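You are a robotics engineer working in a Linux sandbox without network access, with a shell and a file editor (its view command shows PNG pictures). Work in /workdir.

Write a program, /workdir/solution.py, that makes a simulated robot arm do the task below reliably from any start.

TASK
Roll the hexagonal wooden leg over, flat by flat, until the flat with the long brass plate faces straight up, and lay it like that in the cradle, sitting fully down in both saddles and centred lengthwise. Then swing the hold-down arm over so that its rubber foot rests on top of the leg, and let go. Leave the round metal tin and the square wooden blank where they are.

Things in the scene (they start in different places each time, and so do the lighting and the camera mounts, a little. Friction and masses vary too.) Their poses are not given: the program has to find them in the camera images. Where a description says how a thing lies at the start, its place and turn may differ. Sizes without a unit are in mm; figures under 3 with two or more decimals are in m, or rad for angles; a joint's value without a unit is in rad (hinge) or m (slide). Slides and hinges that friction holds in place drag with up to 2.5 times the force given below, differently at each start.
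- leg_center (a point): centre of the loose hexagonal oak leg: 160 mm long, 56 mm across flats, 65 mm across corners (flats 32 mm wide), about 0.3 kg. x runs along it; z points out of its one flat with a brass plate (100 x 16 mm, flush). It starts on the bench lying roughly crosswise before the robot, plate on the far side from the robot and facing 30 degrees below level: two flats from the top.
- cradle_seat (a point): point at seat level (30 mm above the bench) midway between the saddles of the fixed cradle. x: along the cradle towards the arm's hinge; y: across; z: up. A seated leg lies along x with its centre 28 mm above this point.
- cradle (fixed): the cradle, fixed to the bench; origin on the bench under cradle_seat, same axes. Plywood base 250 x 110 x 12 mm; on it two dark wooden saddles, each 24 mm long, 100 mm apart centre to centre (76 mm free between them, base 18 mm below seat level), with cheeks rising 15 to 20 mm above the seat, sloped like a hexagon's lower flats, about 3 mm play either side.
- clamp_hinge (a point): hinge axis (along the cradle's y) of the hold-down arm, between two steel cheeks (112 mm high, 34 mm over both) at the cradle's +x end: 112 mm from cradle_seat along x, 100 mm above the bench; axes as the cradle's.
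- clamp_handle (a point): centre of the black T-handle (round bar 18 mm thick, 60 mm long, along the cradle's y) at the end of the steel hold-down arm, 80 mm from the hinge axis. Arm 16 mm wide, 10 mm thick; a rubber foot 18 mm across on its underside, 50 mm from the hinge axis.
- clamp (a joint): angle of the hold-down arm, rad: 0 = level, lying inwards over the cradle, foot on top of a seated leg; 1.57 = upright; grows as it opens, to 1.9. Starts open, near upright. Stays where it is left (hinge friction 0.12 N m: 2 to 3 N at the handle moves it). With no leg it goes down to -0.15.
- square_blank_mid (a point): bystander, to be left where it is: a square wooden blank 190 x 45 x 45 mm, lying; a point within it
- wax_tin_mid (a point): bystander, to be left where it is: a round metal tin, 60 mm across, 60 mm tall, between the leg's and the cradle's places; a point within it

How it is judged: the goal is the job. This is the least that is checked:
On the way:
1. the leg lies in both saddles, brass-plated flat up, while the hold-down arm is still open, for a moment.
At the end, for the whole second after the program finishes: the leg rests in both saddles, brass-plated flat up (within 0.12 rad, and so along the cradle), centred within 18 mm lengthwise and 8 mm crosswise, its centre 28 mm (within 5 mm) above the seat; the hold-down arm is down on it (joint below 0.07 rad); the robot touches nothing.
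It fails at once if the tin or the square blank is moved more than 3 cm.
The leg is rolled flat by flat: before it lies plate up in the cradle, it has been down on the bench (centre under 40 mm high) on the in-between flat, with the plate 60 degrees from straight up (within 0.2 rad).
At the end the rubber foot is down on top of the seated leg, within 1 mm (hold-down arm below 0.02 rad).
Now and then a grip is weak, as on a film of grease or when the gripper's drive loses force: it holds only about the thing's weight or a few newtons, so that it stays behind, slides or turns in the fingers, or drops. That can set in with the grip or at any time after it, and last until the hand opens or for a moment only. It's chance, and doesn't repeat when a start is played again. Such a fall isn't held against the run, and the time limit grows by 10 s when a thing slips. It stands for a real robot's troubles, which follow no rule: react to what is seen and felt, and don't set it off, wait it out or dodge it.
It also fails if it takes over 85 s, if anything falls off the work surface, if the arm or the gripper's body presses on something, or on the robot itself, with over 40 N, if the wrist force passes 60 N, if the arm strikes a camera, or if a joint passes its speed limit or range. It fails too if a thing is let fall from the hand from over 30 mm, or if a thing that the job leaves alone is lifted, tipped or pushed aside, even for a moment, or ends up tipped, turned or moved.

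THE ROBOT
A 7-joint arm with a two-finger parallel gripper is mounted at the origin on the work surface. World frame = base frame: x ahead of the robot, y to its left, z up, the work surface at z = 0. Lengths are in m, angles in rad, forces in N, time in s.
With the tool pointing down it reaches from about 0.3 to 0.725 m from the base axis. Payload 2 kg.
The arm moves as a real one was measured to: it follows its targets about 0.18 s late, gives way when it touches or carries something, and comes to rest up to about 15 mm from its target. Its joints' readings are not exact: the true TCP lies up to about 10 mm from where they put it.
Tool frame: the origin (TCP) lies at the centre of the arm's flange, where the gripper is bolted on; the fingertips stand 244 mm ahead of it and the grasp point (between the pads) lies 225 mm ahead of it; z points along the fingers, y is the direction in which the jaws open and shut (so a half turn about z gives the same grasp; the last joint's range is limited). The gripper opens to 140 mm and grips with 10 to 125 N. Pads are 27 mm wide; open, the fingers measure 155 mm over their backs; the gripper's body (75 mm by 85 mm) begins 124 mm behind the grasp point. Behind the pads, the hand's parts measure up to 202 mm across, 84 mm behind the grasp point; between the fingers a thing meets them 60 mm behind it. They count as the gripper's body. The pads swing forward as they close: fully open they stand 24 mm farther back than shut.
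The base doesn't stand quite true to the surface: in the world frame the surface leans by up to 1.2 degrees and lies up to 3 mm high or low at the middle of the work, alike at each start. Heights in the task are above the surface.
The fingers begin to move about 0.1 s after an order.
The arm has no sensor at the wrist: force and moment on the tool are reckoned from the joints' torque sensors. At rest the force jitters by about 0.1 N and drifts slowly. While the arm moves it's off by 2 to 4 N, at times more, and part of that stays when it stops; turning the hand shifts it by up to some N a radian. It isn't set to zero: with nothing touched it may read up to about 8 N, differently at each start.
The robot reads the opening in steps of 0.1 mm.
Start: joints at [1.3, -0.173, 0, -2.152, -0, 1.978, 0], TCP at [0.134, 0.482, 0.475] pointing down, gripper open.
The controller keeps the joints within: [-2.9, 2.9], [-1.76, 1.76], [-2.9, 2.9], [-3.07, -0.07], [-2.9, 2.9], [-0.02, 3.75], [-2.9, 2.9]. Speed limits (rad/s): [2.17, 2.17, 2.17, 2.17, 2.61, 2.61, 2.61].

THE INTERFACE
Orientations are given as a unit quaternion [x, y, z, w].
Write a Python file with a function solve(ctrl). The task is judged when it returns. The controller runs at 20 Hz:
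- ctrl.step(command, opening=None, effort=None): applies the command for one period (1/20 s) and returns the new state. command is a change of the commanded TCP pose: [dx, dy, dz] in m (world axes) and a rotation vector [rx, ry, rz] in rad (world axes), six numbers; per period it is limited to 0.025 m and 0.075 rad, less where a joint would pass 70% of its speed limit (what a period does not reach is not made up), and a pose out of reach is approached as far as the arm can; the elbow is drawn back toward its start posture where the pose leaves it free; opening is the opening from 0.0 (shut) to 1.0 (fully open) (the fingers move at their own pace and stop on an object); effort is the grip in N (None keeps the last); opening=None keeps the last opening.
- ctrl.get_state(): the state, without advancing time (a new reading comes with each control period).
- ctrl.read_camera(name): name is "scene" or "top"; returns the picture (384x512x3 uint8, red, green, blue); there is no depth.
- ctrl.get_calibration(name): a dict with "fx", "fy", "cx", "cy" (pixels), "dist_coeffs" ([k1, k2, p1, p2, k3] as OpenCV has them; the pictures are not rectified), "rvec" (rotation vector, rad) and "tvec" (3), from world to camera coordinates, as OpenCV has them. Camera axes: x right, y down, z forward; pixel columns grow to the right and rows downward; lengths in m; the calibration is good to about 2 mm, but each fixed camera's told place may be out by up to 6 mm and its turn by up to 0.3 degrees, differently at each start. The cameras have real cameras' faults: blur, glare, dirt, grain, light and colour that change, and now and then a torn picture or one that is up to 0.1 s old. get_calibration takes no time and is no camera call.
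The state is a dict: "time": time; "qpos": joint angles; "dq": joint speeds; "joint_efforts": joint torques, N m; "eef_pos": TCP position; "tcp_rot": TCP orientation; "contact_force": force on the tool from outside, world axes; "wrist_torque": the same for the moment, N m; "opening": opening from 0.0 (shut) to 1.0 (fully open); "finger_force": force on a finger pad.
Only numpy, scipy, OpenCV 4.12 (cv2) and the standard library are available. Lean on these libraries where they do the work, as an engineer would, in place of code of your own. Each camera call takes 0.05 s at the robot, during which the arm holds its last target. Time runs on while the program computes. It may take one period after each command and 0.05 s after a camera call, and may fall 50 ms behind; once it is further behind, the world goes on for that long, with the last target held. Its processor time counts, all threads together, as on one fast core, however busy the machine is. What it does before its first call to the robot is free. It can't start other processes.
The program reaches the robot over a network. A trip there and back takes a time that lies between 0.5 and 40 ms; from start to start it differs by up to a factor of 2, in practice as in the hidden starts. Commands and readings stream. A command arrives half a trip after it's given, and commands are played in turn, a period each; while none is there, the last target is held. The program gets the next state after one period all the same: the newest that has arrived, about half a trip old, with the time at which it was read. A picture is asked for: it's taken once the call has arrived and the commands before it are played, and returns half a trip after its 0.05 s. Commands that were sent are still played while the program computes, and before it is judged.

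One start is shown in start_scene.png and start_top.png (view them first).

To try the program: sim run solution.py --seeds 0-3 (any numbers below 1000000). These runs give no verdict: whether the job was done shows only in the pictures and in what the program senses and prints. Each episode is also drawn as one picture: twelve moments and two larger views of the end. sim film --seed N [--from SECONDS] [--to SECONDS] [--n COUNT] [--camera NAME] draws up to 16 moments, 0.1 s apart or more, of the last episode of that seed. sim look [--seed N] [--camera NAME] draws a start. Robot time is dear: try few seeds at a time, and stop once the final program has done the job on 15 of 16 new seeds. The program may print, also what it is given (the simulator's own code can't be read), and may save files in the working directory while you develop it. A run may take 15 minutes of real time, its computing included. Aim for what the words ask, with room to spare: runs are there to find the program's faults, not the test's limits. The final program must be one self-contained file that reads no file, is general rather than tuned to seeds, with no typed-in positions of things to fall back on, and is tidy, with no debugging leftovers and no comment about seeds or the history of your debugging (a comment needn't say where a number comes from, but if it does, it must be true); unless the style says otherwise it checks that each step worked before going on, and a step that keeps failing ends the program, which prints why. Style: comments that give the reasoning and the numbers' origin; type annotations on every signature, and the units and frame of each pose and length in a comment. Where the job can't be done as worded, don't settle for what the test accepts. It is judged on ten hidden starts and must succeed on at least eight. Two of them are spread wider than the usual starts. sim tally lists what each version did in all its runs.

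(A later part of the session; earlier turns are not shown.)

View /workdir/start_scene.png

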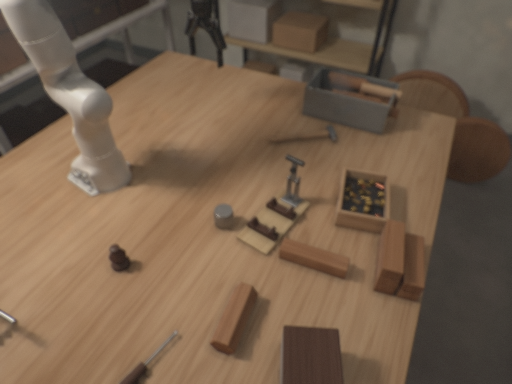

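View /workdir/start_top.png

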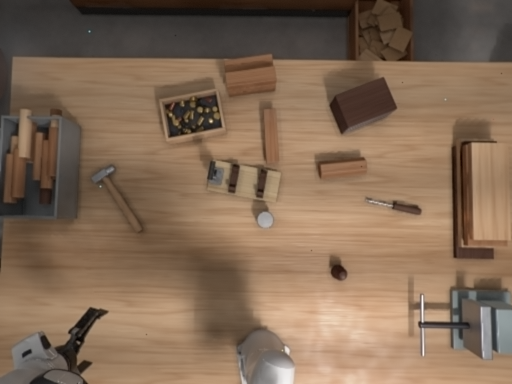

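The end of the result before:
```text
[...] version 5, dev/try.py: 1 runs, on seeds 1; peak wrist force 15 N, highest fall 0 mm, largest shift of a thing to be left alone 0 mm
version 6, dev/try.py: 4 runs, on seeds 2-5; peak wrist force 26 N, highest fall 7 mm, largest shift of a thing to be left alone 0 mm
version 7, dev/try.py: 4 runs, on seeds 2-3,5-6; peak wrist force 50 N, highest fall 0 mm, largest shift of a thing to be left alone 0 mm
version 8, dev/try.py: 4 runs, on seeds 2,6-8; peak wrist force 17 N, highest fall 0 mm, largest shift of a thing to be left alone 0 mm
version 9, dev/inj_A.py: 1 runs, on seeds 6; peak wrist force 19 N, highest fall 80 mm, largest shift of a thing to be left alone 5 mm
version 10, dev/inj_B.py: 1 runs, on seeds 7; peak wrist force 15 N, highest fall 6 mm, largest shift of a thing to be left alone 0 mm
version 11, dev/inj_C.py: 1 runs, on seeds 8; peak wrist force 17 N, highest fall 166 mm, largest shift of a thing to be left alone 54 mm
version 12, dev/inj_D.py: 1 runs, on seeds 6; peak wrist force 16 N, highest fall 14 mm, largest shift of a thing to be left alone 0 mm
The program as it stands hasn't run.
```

```bash
cd /workdir; sed -n 245,400p dev/p4_job.py; cat dev/inj_A.log dev/inj_C.log dev/inj_D.log; ls pics | tail -20
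```

View /workdir/pics/film_42_8.png

```text
        for camera in cameras:
            camera.capture()
        return cameras

    def clear_view(self, target: Array, then: Array) -> None:
        """Move the arm out of both cameras' view of points (m, world), staying near the hand pose `then`."""
        arm = self.arm
        bearing = np.arctan2(*target.mean(axis=0)[1::-1])
        poses = np.array([[*r * heading(bearing + swing)[:2], 0.15, arm.target[3] + swing, lean]
                          for r in (0.33, 0.40, 0.47, 0.54) for swing in np.linspace(-1.2, 1.2, 13) for lean in (-LEAN, 0, LEAN)])
        joints, _ = joints_for(poses)
        hidden = sum(np.maximum(0.02 - sight_gap(joints, camera, target), 0) for camera in self.cameras)
        # The bench is charted only up to about the start's bearing.
        cost = (travel_time(arm.target, poses) + travel_time(poses, then) + 150 * hidden + effort_cost(poses)
                + self.obstacles.crowding_cost(poses, HAND) + 50 * (np.abs(joints[:, 0]) > 1.2))
        arm.move(*self.obstacles.route(arm.target, poses[cost.argmin()], False, self.leg_top()))
        arm.wait(0.1)

    def look(self, expected: Array, then: Array, sure: bool = True) -> list[Camera]:
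        """Update the leg's body pose and flats, and return the cameras that saw it.

        `expected` is its likely body pose, `sure` if it was let go there in good order, and `then` the
        hand pose wanted next.
        """
        self.leg = expected.copy()
        ring = expected[:3] + (0.08 if sure else 0.14) * np.array([heading(a) for a in FLAT * np.arange(6)])
        self.clear_view(ring, then)
        cameras = self.capture(ring)
        depth = 0.009 * (len(cameras) > 1)  # one camera cannot tell the height

        model = leg_model(self.flats if sure else None)
        best, score = fit(cameras, model, expected, (0.025, 0.025, depth, 0.12, 0, 0))
        score += 0.1 * sure
        guesses = [expected] if expected[2] > LEG_FLATS / 2 + 0.01 else []  # it may have stayed up on a cheek
        if not sure or score < 1.9 or np.linalg.norm(best[:2] - expected[:2]) > 0.02:
            blank = footprint(self.scene.blank, 0, BLANK_LENGTH + 0.02, BLANK_SIDE + 0.03)
            guesses += [pose for pose, _ in guess_timbers(cameras, LEG_FLATS / 2 + 0.007, blank, 2)]
        for guess in guesses:
            guess = np.r_[guess[:2], LEG_FLATS / 2, expected[3] + wrap(guess[3] - expected[3], np.pi), 0, 0]
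            tries = [(guess, (0.03, 0.03, depth, 0.2, 0, 0), 0.0)]
            if np.linalg.norm(guess[:2] - self.seat[:2]) < 0.06:
                tries.append((np.r_[self.seat, guess[3] + wrap(self.cradle[3] - guess[3], np.pi), 0, 0],
                              (0.015, 0.045, depth, 0.1, 0, 0), 0.0))
            if np.linalg.norm(guess[:2] - self.seat[:2]) < 0.2 or not sure:
                # Propped up on something. Six free numbers fit anything a little better, hence the handicap.
                tries.append((shifted(guess, 0.03 * UP), (0.035, 0.035, 0.035, 0.25, 0.45, LEAN), 0.15))
            for start, leeway, handicap in tries:
                pose, rating = fit(cameras, model, start, leeway)
                if rating - handicap > score:
                    best, score = pose, rating - handicap
        DBG(self, "look", 1000 * (best - expected), round(score, 2), len(cameras))
        if score < 1.0:  # true fits scored 2 and more in practice
            raise Mishap("the leg is not to be seen")

        # The plate is where it shows. If it shows nowhere, it is on the hidden flat nearest the expected one.
        moved = np.linalg.norm(best[:2] - expected[:2]) > 0.025
        turns = np.abs(wrap(np.arange(6) - self.flats, 6))
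        evidence = plate_evidence(cameras, best) - (0.08 if sure and not moved else 0.02) * turns
        self.flats = int(wrap(evidence.argmax(), 6))
        tilt = (0.04, 0.08) if best[4:].any() else (0, 0)
        self.leg, _ = fit(cameras, leg_model(self.flats), best, (0.006, 0.006, depth / 2, 0.03, *tilt))
        self.lay_between |= abs(self.flats) == 1 and self.on_bench()
        DBG(self, "   flats", self.flats, evidence, 1000 * to_body(self.cradle, self.leg[:3]), self.leg[3:])
        return cameras

    # ----- Handling the leg -----

    def pick(self, lean: float) -> None:
        """Grip the leg, facing as it is described, at a lean (rad)."""
        arm, yaw, centre = self.arm, self.leg[3], self.leg[:3] - self.offset
        width = min(OPEN + 0.012 * self.failed_picks, FULL_OPENING)
        self.failed_picks += 1
        on_bench = self.on_bench()
        if on_bench:
            # The pads reach far enough round the leg only if the lower fingertip goes right down to the bench.
            ahead = (tip_drop(width, lean) - LEG_FLATS / 2) / np.cos(lean)
            # The middle, unless the fingers have much more room a little to one side.
            alongs = np.array([0, -0.015, 0.015, -0.03, 0.03]) if not lean else np.zeros(1)
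            poses = np.array([Grasp(ahead, along).hand(centre, yaw, lean) for along in alongs])
            along = alongs[(self.obstacles.crowding_cost(poses, HAND) + 400 * np.abs(alongs)).argmin()]
        else:
            # On the cradle the fingers go between the saddles, as far as the leg's length allows.
            ahead = 0.012 if lean else 0.0
            along = float(np.clip((self.leg[:3] - self.seat) @ heading(yaw), -0.035, 0.035))
        down = Grasp(ahead, along).hand(centre, yaw, lean)
        forward = approach(down)
        arm.opening = width
        arm.move(*self.obstacles.route(arm.target, shifted(down, -STAND_OFF * forward), False, self.leg_top()))
        arm.settle(0.007)
        free = arm.force()
        touched = (arm.touch(forward, STAND_OFF - 0.014, 12, free, speed=0.1)
                   or arm.touch(forward, 0.05 if on_bench else 0.014, 8, free))
        rise = arm.pose()[2] - down[2]
        DBG(self, "touch", touched, 1000 * (arm.pose() - down), along)
        if rise > 0.018 and touched or on_bench and not touched:
            raise Mishap("the fingers did not come down beside the leg")
        if on_bench:
            self.offset[2] -= rise
            centre, down = centre + rise * UP, shifted(down, rise * UP)
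            # Upright fingers swing 8 mm down as they close, while a leaning hand's lower finger rises.
            arm.move(shifted(down, -(0.004 if lean else 0.014) * forward))
        arm.grip()
        DBG(self, "grip", round(1000 * arm.width(), 1), round(arm.state["finger_force"]), arm.state["contact_force"] - arm.tare)
        self.grasp = Grasp((arm.pose()[2] - centre[2]) / np.cos(lean), along)
        self.failed_picks = 0

    def set_down(self, goal: Array, width: float) -> Array:
        """Lower the leg from just above the hand pose `goal`, open to `width` (m) and draw back.

        Returns the leg's body pose as the arm has it.
        """
        arm, free = self.arm, self.arm.force()
        if not arm.touch(-UP, arm.target[2] - goal[2] + 0.035, 6, free):
            raise Mishap("the leg did not come down on anything")
        DBG(self, "down", 1000 * (arm.pose() - goal), arm.state["contact_force"] - free)
        if arm.pose()[2] > goal[2] + 0.005:
            # Early: the leg may have swivelled and touch with one end. With the pads eased it turns back level.
            arm.opening = arm.width() + 0.002
            arm.wait(0.15)
            if not arm.touch(-UP, 0.07, 9, free):
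                raise Mishap("the leg does not bear on anything")
            DBG(self, "pressed", 1000 * (arm.pose() - goal), arm.state["contact_force"] - free, round(arm.state["finger_force"]))
        hand = arm.pose()
        arm.release(width)
        arm.opening = max(width, 0.092)
        arm.move(shifted(arm.target, -0.05 * approach(arm.target)), pace=0.35)
        return np.r_[hand[:3] + self.grasp.reach(hand), hand[3], 0, 0]

    def set_on_bench(self, goal: Array, next_lean: float) -> None:
        """Set the leg down at the hand pose `goal`, look at it, and learn the offset from that."""
        # A leaning hand's lower fingertip would dig into the bench if it opened further.
        felt = self.set_down(goal, 0.084 if goal[4] else OPEN)
        self.look(np.r_[felt[:2] + self.offset[:2], LEG_FLATS / 2, felt[3:]], np.r_[goal[:4], next_lean])
        # The pads fixed the leg's place across, but not along. A gap over 2 cm means that it has rolled on.
        across, gap = heading(felt[3] + np.pi / 2), self.leg[:3] - felt[:3]
        if abs(gap @ across) < 0.02 and abs(wrap(self.leg[3] - felt[3], np.pi)) < 0.06:
            self.offset += ((gap - self.offset) @ across) * across

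    def carry_to_bench(self, spot: Array, lean: float, needs_grip: bool) -> None:
        """Carry the leg to the place and yaw of the hand pose `spot` and set it down at a lean (rad)."""
        goal = self.grasp.hand(np.r_[spot[:2], LEG_FLATS / 2 - self.offset[2]], spot[3], lean)
        self.arm.move(*self.obstacles.route(self.arm.target, shifted(goal, 0.022 * UP), True, 0.005), needs_grip=needs_grip)
        self.arm.settle(0.008)
        self.set_on_bench(goal, np.sign(self.flats) * LEAN)

    def bench_lean(self) -> float:
        """The lean (rad) nearest the present one at which the held leg has a flat down."""
        on_corners = self.arm.width() > LEG_FLATS + 0.002
        return 0.0 if on_corners else float(np.copysign(LEAN, self.arm.target[4]))

    def move_leg(self, spot: Array) -> None:
        """Take the leg from above, across its corners, to the place and yaw of the hand pose `spot`."""
        self.report("moving the leg to where it can be rolled")
        self.pick(0.0)
        self.carry_to_bench(spot, self.bench_lean(), needs_grip=True)

seed 6: ran (47.15 s, 2.41 s of it while the program computed)
  peaks (forces smoothed over 0.04 s; joint_speed as a share of its limit): {'wrist_N': 19.08, 'joint_speed': 0.48}
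  printed:
      0.0       plan [(17.2, np.float64(-0.92), False), (30.8, np.float64(2.22), False), (71.5, np.float64(-0.92), True)] [ 0.48 -0.12  0.03  2.22  0.    0.  ] [0.33 0.22 0.04 0.59 0.  ]
      0.0 s  moving the leg to where it can be rolled
      5.1       touch True [  3.59  -0.58   3.76 -17.46  -7.28] 0.0
      6.3       grip 61.8 61 [-0.88 -5.    1.66]
    INJECT at 7.5583 [ 0.36 -0.11  0.12 -0.7  -0.01]
      7.9 s  the grip went weak
      8.0 s  setting the leg down to grip it afresh
      8.1 s  the leg slipped out of the fingers
     10.4       look [  -2.97  -78.56    0.49 -177.57    0.      0.  ] 2.02 2
     10.4          flats -1 [-0.4  -0.14 -0.04 -0.02  0.    0.04] [-212.66  154.12   28.73] [-0.33  0.    0.  ]
     10.4       plan [(37.6, np.float64(-0.33), False), (90.2, np.float64(-0.33), True), (107.4, np.float64(2.81), False)] [ 0.35 -0.04  0.03  2.81 -0.   -0.  ] [0.33 0.22 0.04 0.59 0.  ]
     10.4 s  moving the leg to where it can be rolled
     14.6       touch True [-1.44  2.37  1.41  1.28  4.96] 0.03
     15.8       grip 61.8 61 [ 0.85 -3.16 -1.76]
     18.9       down [ 1.11  2.58 -2.04  2.31  3.83] [-2.45 -3.79  8.12]
     21.1       look [-2.22 -0.44 -1.89  5.36  0.    0.  ] 2.19 2
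     21.1          flats -1 [-0.46 -0.55 -0.32 -0.16 -0.08 -0.01] [ 46.31 216.07  25.67] [0.59 0.   0.  ]
     21.1       plan [(2.9, np.float64(0.59), True), (16.2, np.float64(0.59), False), (162.1, np.float64(-2.55), False)] [ 0.33  0.22  0.03  3.74 -0.   -0.  ] None
     21.1 s  rolling the last flat and taking the leg to the cradle
     24.5       touch True [ 2.51  0.45 -1.46 -1.3  -3.89] 0.0
     25.7       grip 53.7 60 [ 1.94 -0.28 -2.18]
     30.0       held [-0.6  12.19 -2.85  0.    0.    0.  ] 2.06 [-0.88 11.94 -3.72 16.22 27.73  0.  ] 2.06 2 0.5291065148593826
     33.1       down [ 2.44 -0.03 -5.53 -2.26 -0.78] [ 1.23 -0.04  6.26]
     36.6       look [-0.31  1.05 -1.85  2.84  0.    0.  ] 2.41 2
     36.6          flats 0 [ 0.67 -0.15 -0.16 -0.24 -0.16 -0.1 ] [ 1.22  0.54 56.02] [1.4 0.  0. ]
     36.6 s  closing the clamp
     43.5       stall (np.float64(1.3969980369537733), np.float64(0.0)) [ 1.43 -2.94  0.26 -0.23 -5.49] [-2.86 -5.13 16.37]
     45.1       look [-1.09 -0.3   0.43 10.85  0.    0.  ] 2.21 2
     45.1          flats 0 [ 0.54 -0.26 -0.16 -0.24 -0.16 -0.15] [ 0.73  1.53 56.38] [1.41 0.   0.  ]
     45.1       clamp 0.024999999999999967
     45.1 s  done
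    WEAK [(7.71, 0, 69.7), (7.76, 0, 73.7), (7.81, 0, 73.8)] [(8.06, 0, 41.0)] 8
    MAXERR 0.039 8.1
    FILE 1799219780099
seed 6 drawn, picture: /workdir/pics/film_40_6.png
1 run
seed 8: ran (74.23 s, 2.83 s of it while the program computed)
  peaks (forces smoothed over 0.04 s; joint_speed as a share of its limit): {'wrist_N': 17.21, 'joint_speed': 0.54}
  printed:
      0.0       plan [(19.6, np.float64(-1.06), False), (27.9, np.float64(-1.06), True), (111.9, np.float64(2.08), False)] [0.51 0.22 0.03 2.08 0.   0.  ] [ 0.52  0.25  0.04 -0.04 -0.  ]
      0.0 s  moving the leg to where it can be rolled
      4.8       touch True [  4.75   3.25   4.12 -22.76  -3.46] 0.0
      6.1       grip 61.7 61 [2.36 6.48 0.08]
      9.0       down [ 2.28  1.06 -2.64  4.88  2.83] [-1.1   0.64  8.83]
     11.8       look [-2.37 -2.39 -5.67 -7.73  0.    0.  ] 2.14 2
     11.8          flats -2 [-0.47 -0.48 -0.16 -0.08  0.   -0.09] [466.63  73.4   18.86] [-0.05  0.    0.  ]
     11.8       plan [(6.8, np.float64(-0.05), True), (17.4, np.float64(-0.05), False), (145.2, np.float64(3.09), False)] [ 0.52  0.25  0.02  3.09 -0.   -0.  ] None
     11.8 s  rolling the leg by one flat
     14.7       touch True [ 0.11  4.79  3.9  -2.9  -3.31] 0.0
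     15.8       grip 53.5 62 [-0.69  6.09 -1.07]
     19.8       down [-0.85  0.77 -1.79 -5.32  5.07] [ 0.21 -0.    3.01]
     22.4       look [  6.29   1.01  -4.49 -22.61   0.     0.  ] 2.03 2
     22.4          flats -1 [-0.34 -0.39 -0.25 -0.16 -0.08  0.02] [470.18  66.18  20.54] [-0.07  0.    0.  ]
     22.4       plan [(6.2, np.float64(-0.07), True), (17.4, np.float64(-0.07), False), (141.9, np.float64(3.07), False)] [ 0.52  0.25  0.02  3.07 -0.   -0.  ] None
     22.4 s  rolling the last flat and taking the leg to the cradle
     26.1       touch True [  5.73   2.53  -0.96  -9.21 -12.14] 0.0
     27.3       grip 53.4 62 [-1.24  6.23 -2.42]
    INJECT at 30.6583 [ 0.52  0.21  0.27 -0.21  0.54]
     31.0 s  the grip went weak
     31.1 s  setting the leg down to grip it afresh
     31.2 s  the leg slipped out of the fingers
     33.4       look [   4.69    4.34   -2.66 -318.9     0.      0.  ] 1.72 2
     33.4          flats 1 [-0.32  0.13 -0.04 -0.06 -0.04 -0.09] [279.09  68.86  22.55] [-0.95  0.    0.  ]
     33.4       plan [(21.0, np.float64(2.19), False), (112.0, np.float64(-0.95), False), (189.7, np.float64(-0.95), True)] [ 0.5   0.06  0.03  2.19 -0.   -0.  ] [0.55 0.23 0.04 0.89 0.  ]
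     33.4 s  moving the leg to where it can be rolled
     39.0       touch True [ 3.49  0.88 -0.74  3.77  1.83] 0.0
     40.2       grip 61.8 61 [ 4.26 -0.86 -0.25]
     43.7       down [ 3.15  1.   -3.79 -2.54 -1.33] [-0.35  0.67  4.77]
     46.4       look [ 0.88  1.86 -8.81 -0.43  0.    0.  ] 2.21 2
     46.4          flats -1 [-0.41 -0.41 -0.25 -0.16 -0.08  0.06] [449.56  29.26  16.16] [0.89 0.   0.  ]
     46.4       plan [(6.8, np.float64(0.89), True), (17.8, np.float64(0.89), False), (147.3, np.float64(-2.25), False)] [ 0.56  0.23  0.02  4.03 -0.   -0.  ] None
     46.4 s  rolling the last flat and taking the leg to the cradle
     49.2       touch True [-1.9   1.5   4.15 -1.25 -0.58] 0.0
     50.4       grip 53.5 61 [-2.34  3.51 -2.68]
     56.8       held [ 3.64 -1.76  9.36  0.    0.    0.  ] 2.14 [ 3.57 -1.68  9.03 -1.82 -3.14  0.  ] 2.14 2 0.5252702930999334
     60.6       down [ 2.62  2.53  3.21  9.4  24.39] [-3.79  1.92  8.6 ]
     64.2       look [-1.48  3.06  0.72 -8.69  0.    0.  ] 2.77 2
     64.2          flats 0 [ 1.08 -0.12 -0.16 -0.24 -0.16 -0.3 ] [ 2.8   1.61 58.82] [-1.66  0.    0.  ]
     64.2 s  closing the clamp
     70.6       stall (np.float64(-1.6646227154226736), np.float64(0.0)) [ 3.97 -1.79 -1.83  0.72  8.79] [-3.47  0.93 16.15]
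     72.1       look [-0.52  0.19 -0.69  7.79  0.    0.  ] 2.37 2
     72.1          flats 0 [ 0.59 -0.11 -0.16 -0.24 -0.16 -0.27] [ 3.27  2.15 57.89] [-1.66  0.    0.  ]
     72.1       clamp 0.024999999999999967
     72.1 s  done
    WEAK [(30.81, 0, 61.3), (30.86, 0, 65.3), (30.91, 0, 65.4)] [(31.16, 0, 32.6)] 8
    MAXERR 0.034 31.2
    FILE 1799220028097
seed 8 drawn, picture: /workdir/pics/film_42_8.png
1 run
seed 6: ran (70.91 s, 3.01 s of it while the program computed)
  peaks (forces smoothed over 0.04 s; joint_speed as a share of its limit): {'wrist_N': 16.24, 'joint_speed': 0.5}
  printed:
      0.0       plan [(17.2, np.float64(-0.92), False), (30.8, np.float64(2.22), False), (71.5, np.float64(-0.92), True)] [ 0.48 -0.12  0.03  2.22  0.    0.  ] [0.33 0.22 0.04 0.59 0.  ]
      0.0 s  moving the leg to where it can be rolled
      5.3       touch True [  3.6   -0.58   3.77 -17.41  -7.26] 0.0
      6.5       grip 61.8 61 [-1.43 -5.59  0.92]
     10.5       down [ 3.55  1.81  0.78 16.63  5.28] [-0.68  1.45 11.56]
     12.8       look [-3.47 -3.47 -1.13  5.28  0.    0.  ] 1.99 2
     12.8          flats -2 [-0.43 -0.47 -0.21 -0.08  0.   -0.1 ] [ 42.41 214.42  27.11] [0.61 0.   0.  ]
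     12.8       plan [(2.9, np.float64(0.61), True), (16.5, np.float64(0.61), False), (155.0, np.float64(-2.53), False)] [ 0.33  0.22  0.03  3.75 -0.   -0.  ] None
     12.8 s  rolling the leg by one flat
     16.2       touch True [ 2.67  0.51 -1.49 -1.32 -4.12] 0.0
     17.4       grip 53.6 60 [ 0.36 -1.26 -0.49]
     20.9       down [-1.76  1.42 -1.11  5.44 11.95] [ 0.35 -0.92  2.92]
     23.6       look [ 1.76  7.65 -2.04  4.    0.    0.  ] 2.19 2
     23.6          flats -1 [-0.32 -0.38 -0.29 -0.16 -0.08  0.  ] [ 53.2  213.18  25.68] [0.62 0.   0.  ]
     23.6       plan [(2.9, np.float64(0.62), True), (15.0, np.float64(0.62), False), (157.0, np.float64(-2.52), False)] [ 0.34  0.23  0.03  3.76 -0.   -0.  ] None
     23.6 s  rolling the last flat and taking the leg to the cradle
     27.0       touch True [ 1.81  2.74  1.45 -1.75 -5.14] 0.0
     28.2       grip 53.6 62 [ 1.04 -1.8   0.45]
     32.4       held [ 0.81  8.73 -0.88  0.    0.    0.  ] 2.09 [  0.91   9.24  -1.72  -7.31 -12.48   0.  ] 2.09 2 0.5300932782577175
    INJECT at 32.8833 [0.54 0.1  0.11 1.39 0.53]
     33.4 s  the leg slipped out of the fingers
     36.2       look [-24.72  22.56  -2.22   8.57   0.     0.  ] 1.52 2
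     36.2          flats 1 [ 0.02  0.1  -0.04 -0.06 -0.04 -0.11] [-29.22  16.78  25.45] [1.4 0.  0. ]
     36.2       plan [(16.1, np.float64(1.4), False), (18.4, np.float64(-1.74), False), (758.4, np.float64(4.55), False)] [ 0.52  0.11  0.03  4.55 -0.   -0.  ] [0.33 0.22 0.04 0.59 0.  ]
     36.2 s  moving the leg to where it can be rolled
     39.4       touch False [ 2.3   0.5   5.68 -1.15  8.67] -0.029102013643241262
     40.2       grip 62.5 60 [ 0.99 -1.04  5.12]
     44.7       down [  1.92   0.79 -21.52  -2.22  -2.14] [-2.87 -1.    9.  ]
     47.0       look [ -6.9   -0.97  -4.66 -42.52   0.     0.  ] 1.44 2
     47.0          flats 0 [ 0.35 -0.34 -0.13 -0.16 -0.24 -0.16] [ 46.41 223.99  24.65] [0.54 0.   0.  ]
     47.0       plan [(3.0, np.float64(0.54), True), (4.2, np.float64(0.54), True), (8.4, np.float64(3.68), True)] [ 0.32  0.22  0.02  3.68 -0.   -0.  ] None
     47.0 s  taking the leg to the cradle
     50.8       touch True [ 2.25  1.82 -0.18  1.25  4.98] 0.0
     52.0       grip 53.3 60 [-1.14  0.41  0.36]
     54.1       held [ 1.29 -1.5   0.    0.    0.    0.  ] 2.03 [ 1.45 -1.69  0.   31.66 55.76  0.  ] 2.04 1 0.5162999026473732
     56.9       down [ 5.12  0.59 -1.36 -4.08 -1.98] [0.65 0.23 5.92]
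     60.5       look [ 2.91  0.55 -0.66 13.56  0.    0.  ] 2.38 2
     60.5          flats 0 [ 0.77 -0.27 -0.16 -0.24 -0.16 -0.07] [ 1.06 -2.88 57.4 ] [1.41 0.   0.  ]
     60.5 s  closing the clamp
     67.3       stall (np.float64(1.3969980369537733), np.float64(0.0)) [ 1.43 -2.44 -0.99  0.84 -6.78] [-1.91 -4.97 16.13]
     68.9       look [-0.31  0.46  0.02  3.5   0.    0.  ] 2.18 2
     68.9          flats 0 [ 0.41 -0.21 -0.16 -0.24 -0.16 -0.13] [ 1.37 -2.35 57.33] [1.41 0.   0.  ]
     68.9       clamp -2.7755575615628914e-17
     68.9 s  done
    WEAK [(6.68, 38, 62.5), (6.73, 29, 62.7), (33.03, 0, 61.6)] [(33.38, 0, 32.8)] 10
    MAXERR 0.022 41.9
    FILE 1799220165523
seed 6 drawn, picture: /workdir/pics/film_43_6.png
1 run
film_35_3.png
film_35_5.png
film_35_6.png
film_39_2.png
film_39_6.png
film_39_7.png
film_39_8.png
film_40_6.png
film_41_7.png
film_42_8.png
film_43_6.png
look_1.png
look_2.png
look_3.png
look_4.png
look_5.png
o1.png
o2.png
o3.png
part_0_2.png
```

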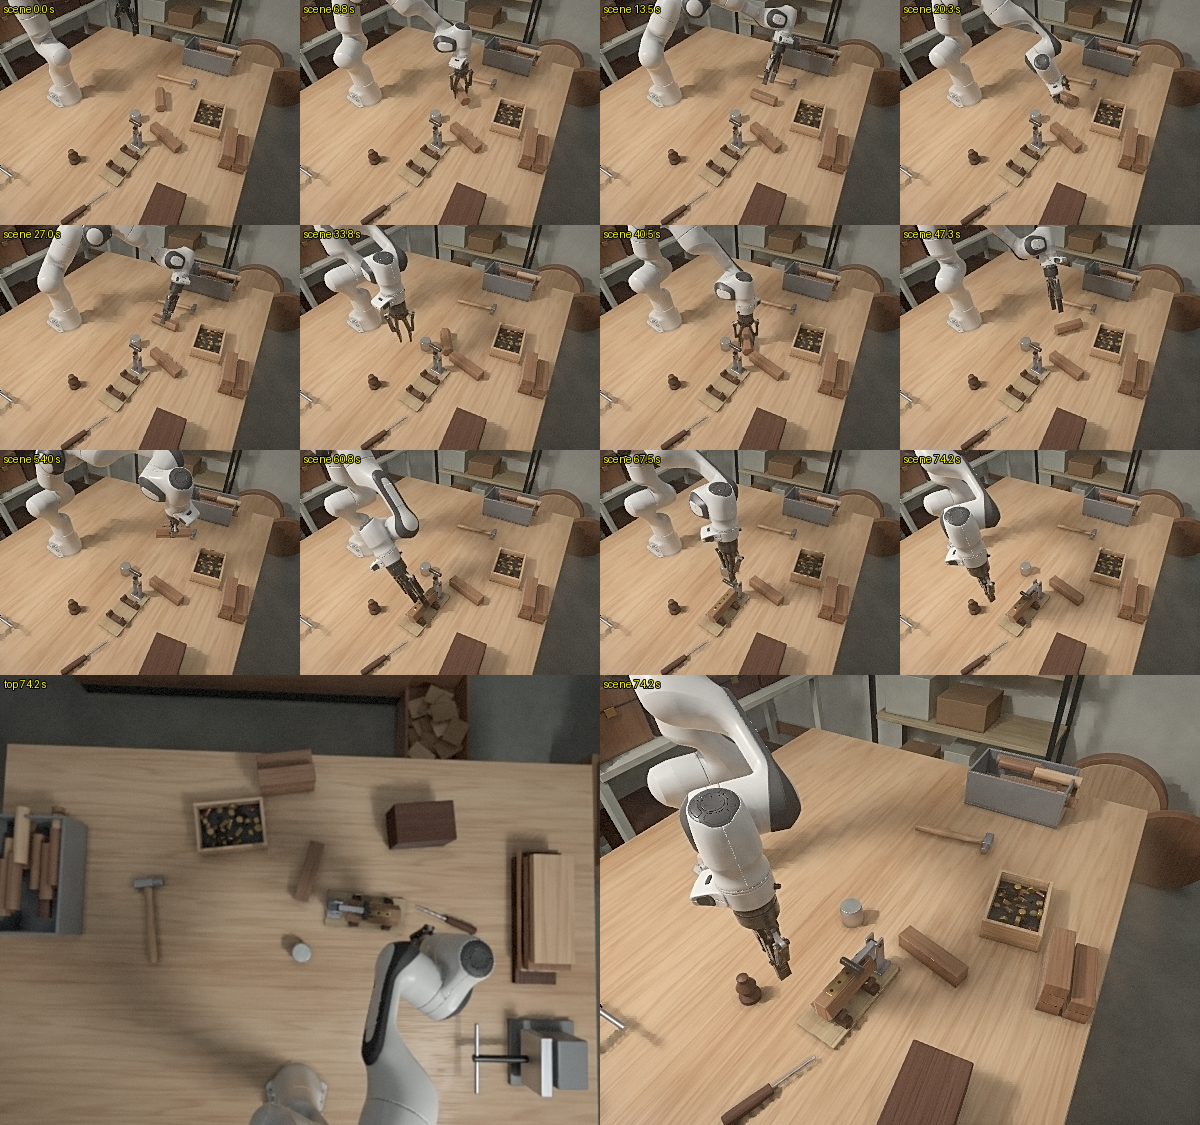

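```bash
cd /workdir; cat dev/show.py dev/t1.py; ls -la data/*.pkl | tail -5; ls data/old
```

```text
from common import *
import sys,importlib
sys.path.insert(0,'/workdir')
import t1
from _v import *
exec(open('/workdir/dev/p3_arm.py').read())
np.set_printoptions(precision=2,suppress=True,linewidth=200)
def runs(): return sorted(glob.glob('/workdir/data/run_*.pkl'))
def shots(r):
    out=[]
    for k in range(0,len(r['pics']),6):
        g=r['pics'][k:k+6]
        out.append((g[0][0],{n:[p[2] for p in g if p[1]==n] for n in('top','scene')},[f for f in r['fits'] if f[0]==k+6]))
    return out
def cams_for(r):
    d={'cal':r['cal']}; cams=[Camera(t1.Fake(d),n) for n in('top','scene')]
    for i,fr,fits in shots(r):
        d.update(fr)
        for c in cams: c.capture()
        for f in fits:
            for n,e in zip(f[1],f[2]): cams[n=='scene'].eye=e.copy()
        yield i,fr,fits,cams
if __name__=='__main__':
    ims=[]
    for f in [runs()[int(a)] for a in sys.argv[1:]]:
        r=pickle.load(open(f,'rb'))
        for i,fr,fits,cams in cams_for(r):
            L=[f for f in fits if f[3]=='LEG']
            if i==0 or not L: continue
            p=L[-1][6]
            for c in cams:
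                im=np.median(fr[c.name],0).astype(np.uint8)
                ims.append(np.vstack([t1.draw(c,im,[],p[:3],2,(120,90))] if 0 else [t1.draw(c,im,[],p[:3],3,(110,90)),t1.draw(c,im,[(LEG_OUTLINE,p)],p[:3],3,(110,90))]))
    save('/workdir/pics/o1.png',grid(ims,8 if 0 else 5))
from common import *
import time
open('_v.py','w').write(open('p1_head.py').read()+open('p2_vision.py').read())
from _v import *
np.set_printoptions(precision=3,suppress=True,linewidth=200)
class Fake:
    def __init__(s,d): s.d=d;s.i=0
    def get_calibration(s,n): return s.d['cal'][n]
    def read_camera(s,n): s.i+=1; return s.d[n][s.i%len(s.d[n])]
def draw(cam,img,items,c,S=4,sz=(90,70)):
    img=cv2.undistort(img,cam.matrix,cam.distortion)
    o=cam.project(c).round()-np.array(sz)//2
    im=cv2.warpAffine(img,np.array([[S,0,-S*o[0]],[0,S,-S*o[1]]]),(sz[0]*S,sz[1]*S),flags=cv2.INTER_CUBIC)
    for m,p in items:
        W=m.light;e=W[(np.einsum('nk,nfk->nf',to_body(p,cam.eye)-W[:,0],W[:,2:])>0).any(1),:2];uv=(cam.project(to_world(p,e.reshape(-1,3))[0]).reshape(-1,2,2)-o)*S
        for a,b in uv.round().astype(int): cv2.line(im,tuple(map(int,a)),tuple(map(int,b)),(0,255,255),1)
    return im
if __name__=='__main__':
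  D=load();C=np.load('coarse.npy');ims=[];maps=[]
  for i,d in enumerate(D):
    t0=time.process_time()
    cams=[Camera(Fake(d),n) for n in('top','scene')];e0=cams[0].eye.copy()
    for c in cams:c.capture()
    s=survey(cams);t1=time.process_time()
    g=guess_timbers(cams,.028,footprint(s.cradle,.016,.27,.13),3)
    print(i,s.cradle[:4],s.leg[:4],s.blank[:4],s.tin,(cams[0].eye-e0)[:2],np.array([x[1] for x in g]),round(t1-t0,2))
    ims+=[draw(c,d[c.name][0],[(LEG_OUTLINE,s.leg)],s.leg[:3],3) for c in cams]
    im=cv2.remap(cv2.undistort(d['top'][0],cams[0].matrix,cams[0].distortion),cams[0].project(np.dstack([PLAN,PLAN[...,0]*0+.02])),None,1)
    im[s.clutter,2]=255; im[np.linalg.norm(PLAN-s.tin,axis=-1)<.015]=(255,0,0)
    maps.append(cv2.resize(im[::-1,::-1],None,fx=1.7,fy=1.7))
  save('/workdir/pics/o1.png',grid(ims,6));save('/workdir/pics/o2.png',grid(maps,4))
-rw-r--r-- 1 agent agent 25183109 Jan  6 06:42 data/exp1.pkl
-rw-r--r-- 1 agent agent 21819189 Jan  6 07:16 data/run_1799219780099.pkl
-rw-r--r-- 1 agent agent 23759487 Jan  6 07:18 data/run_1799219901671.pkl
-rw-r--r-- 1 agent agent 29255808 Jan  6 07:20 data/run_1799220028097.pkl
-rw-r--r-- 1 agent agent 30977983 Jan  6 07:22 data/run_1799220165523.pkl
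run_1799218452158.pkl
run_1799218591030.pkl
run_1799218716647.pkl
run_1799218775185.pkl
run_1799218784775.pkl
run_1799218831583.pkl
run_1799219362650.pkl
run_1799219371892.pkl
run_1799219378370.pkl
run_1799219406040.pkl
run_1799219637644.pkl
run_1799219656487.pkl
run_1799219657704.pkl
run_1799219662764.pkl
```

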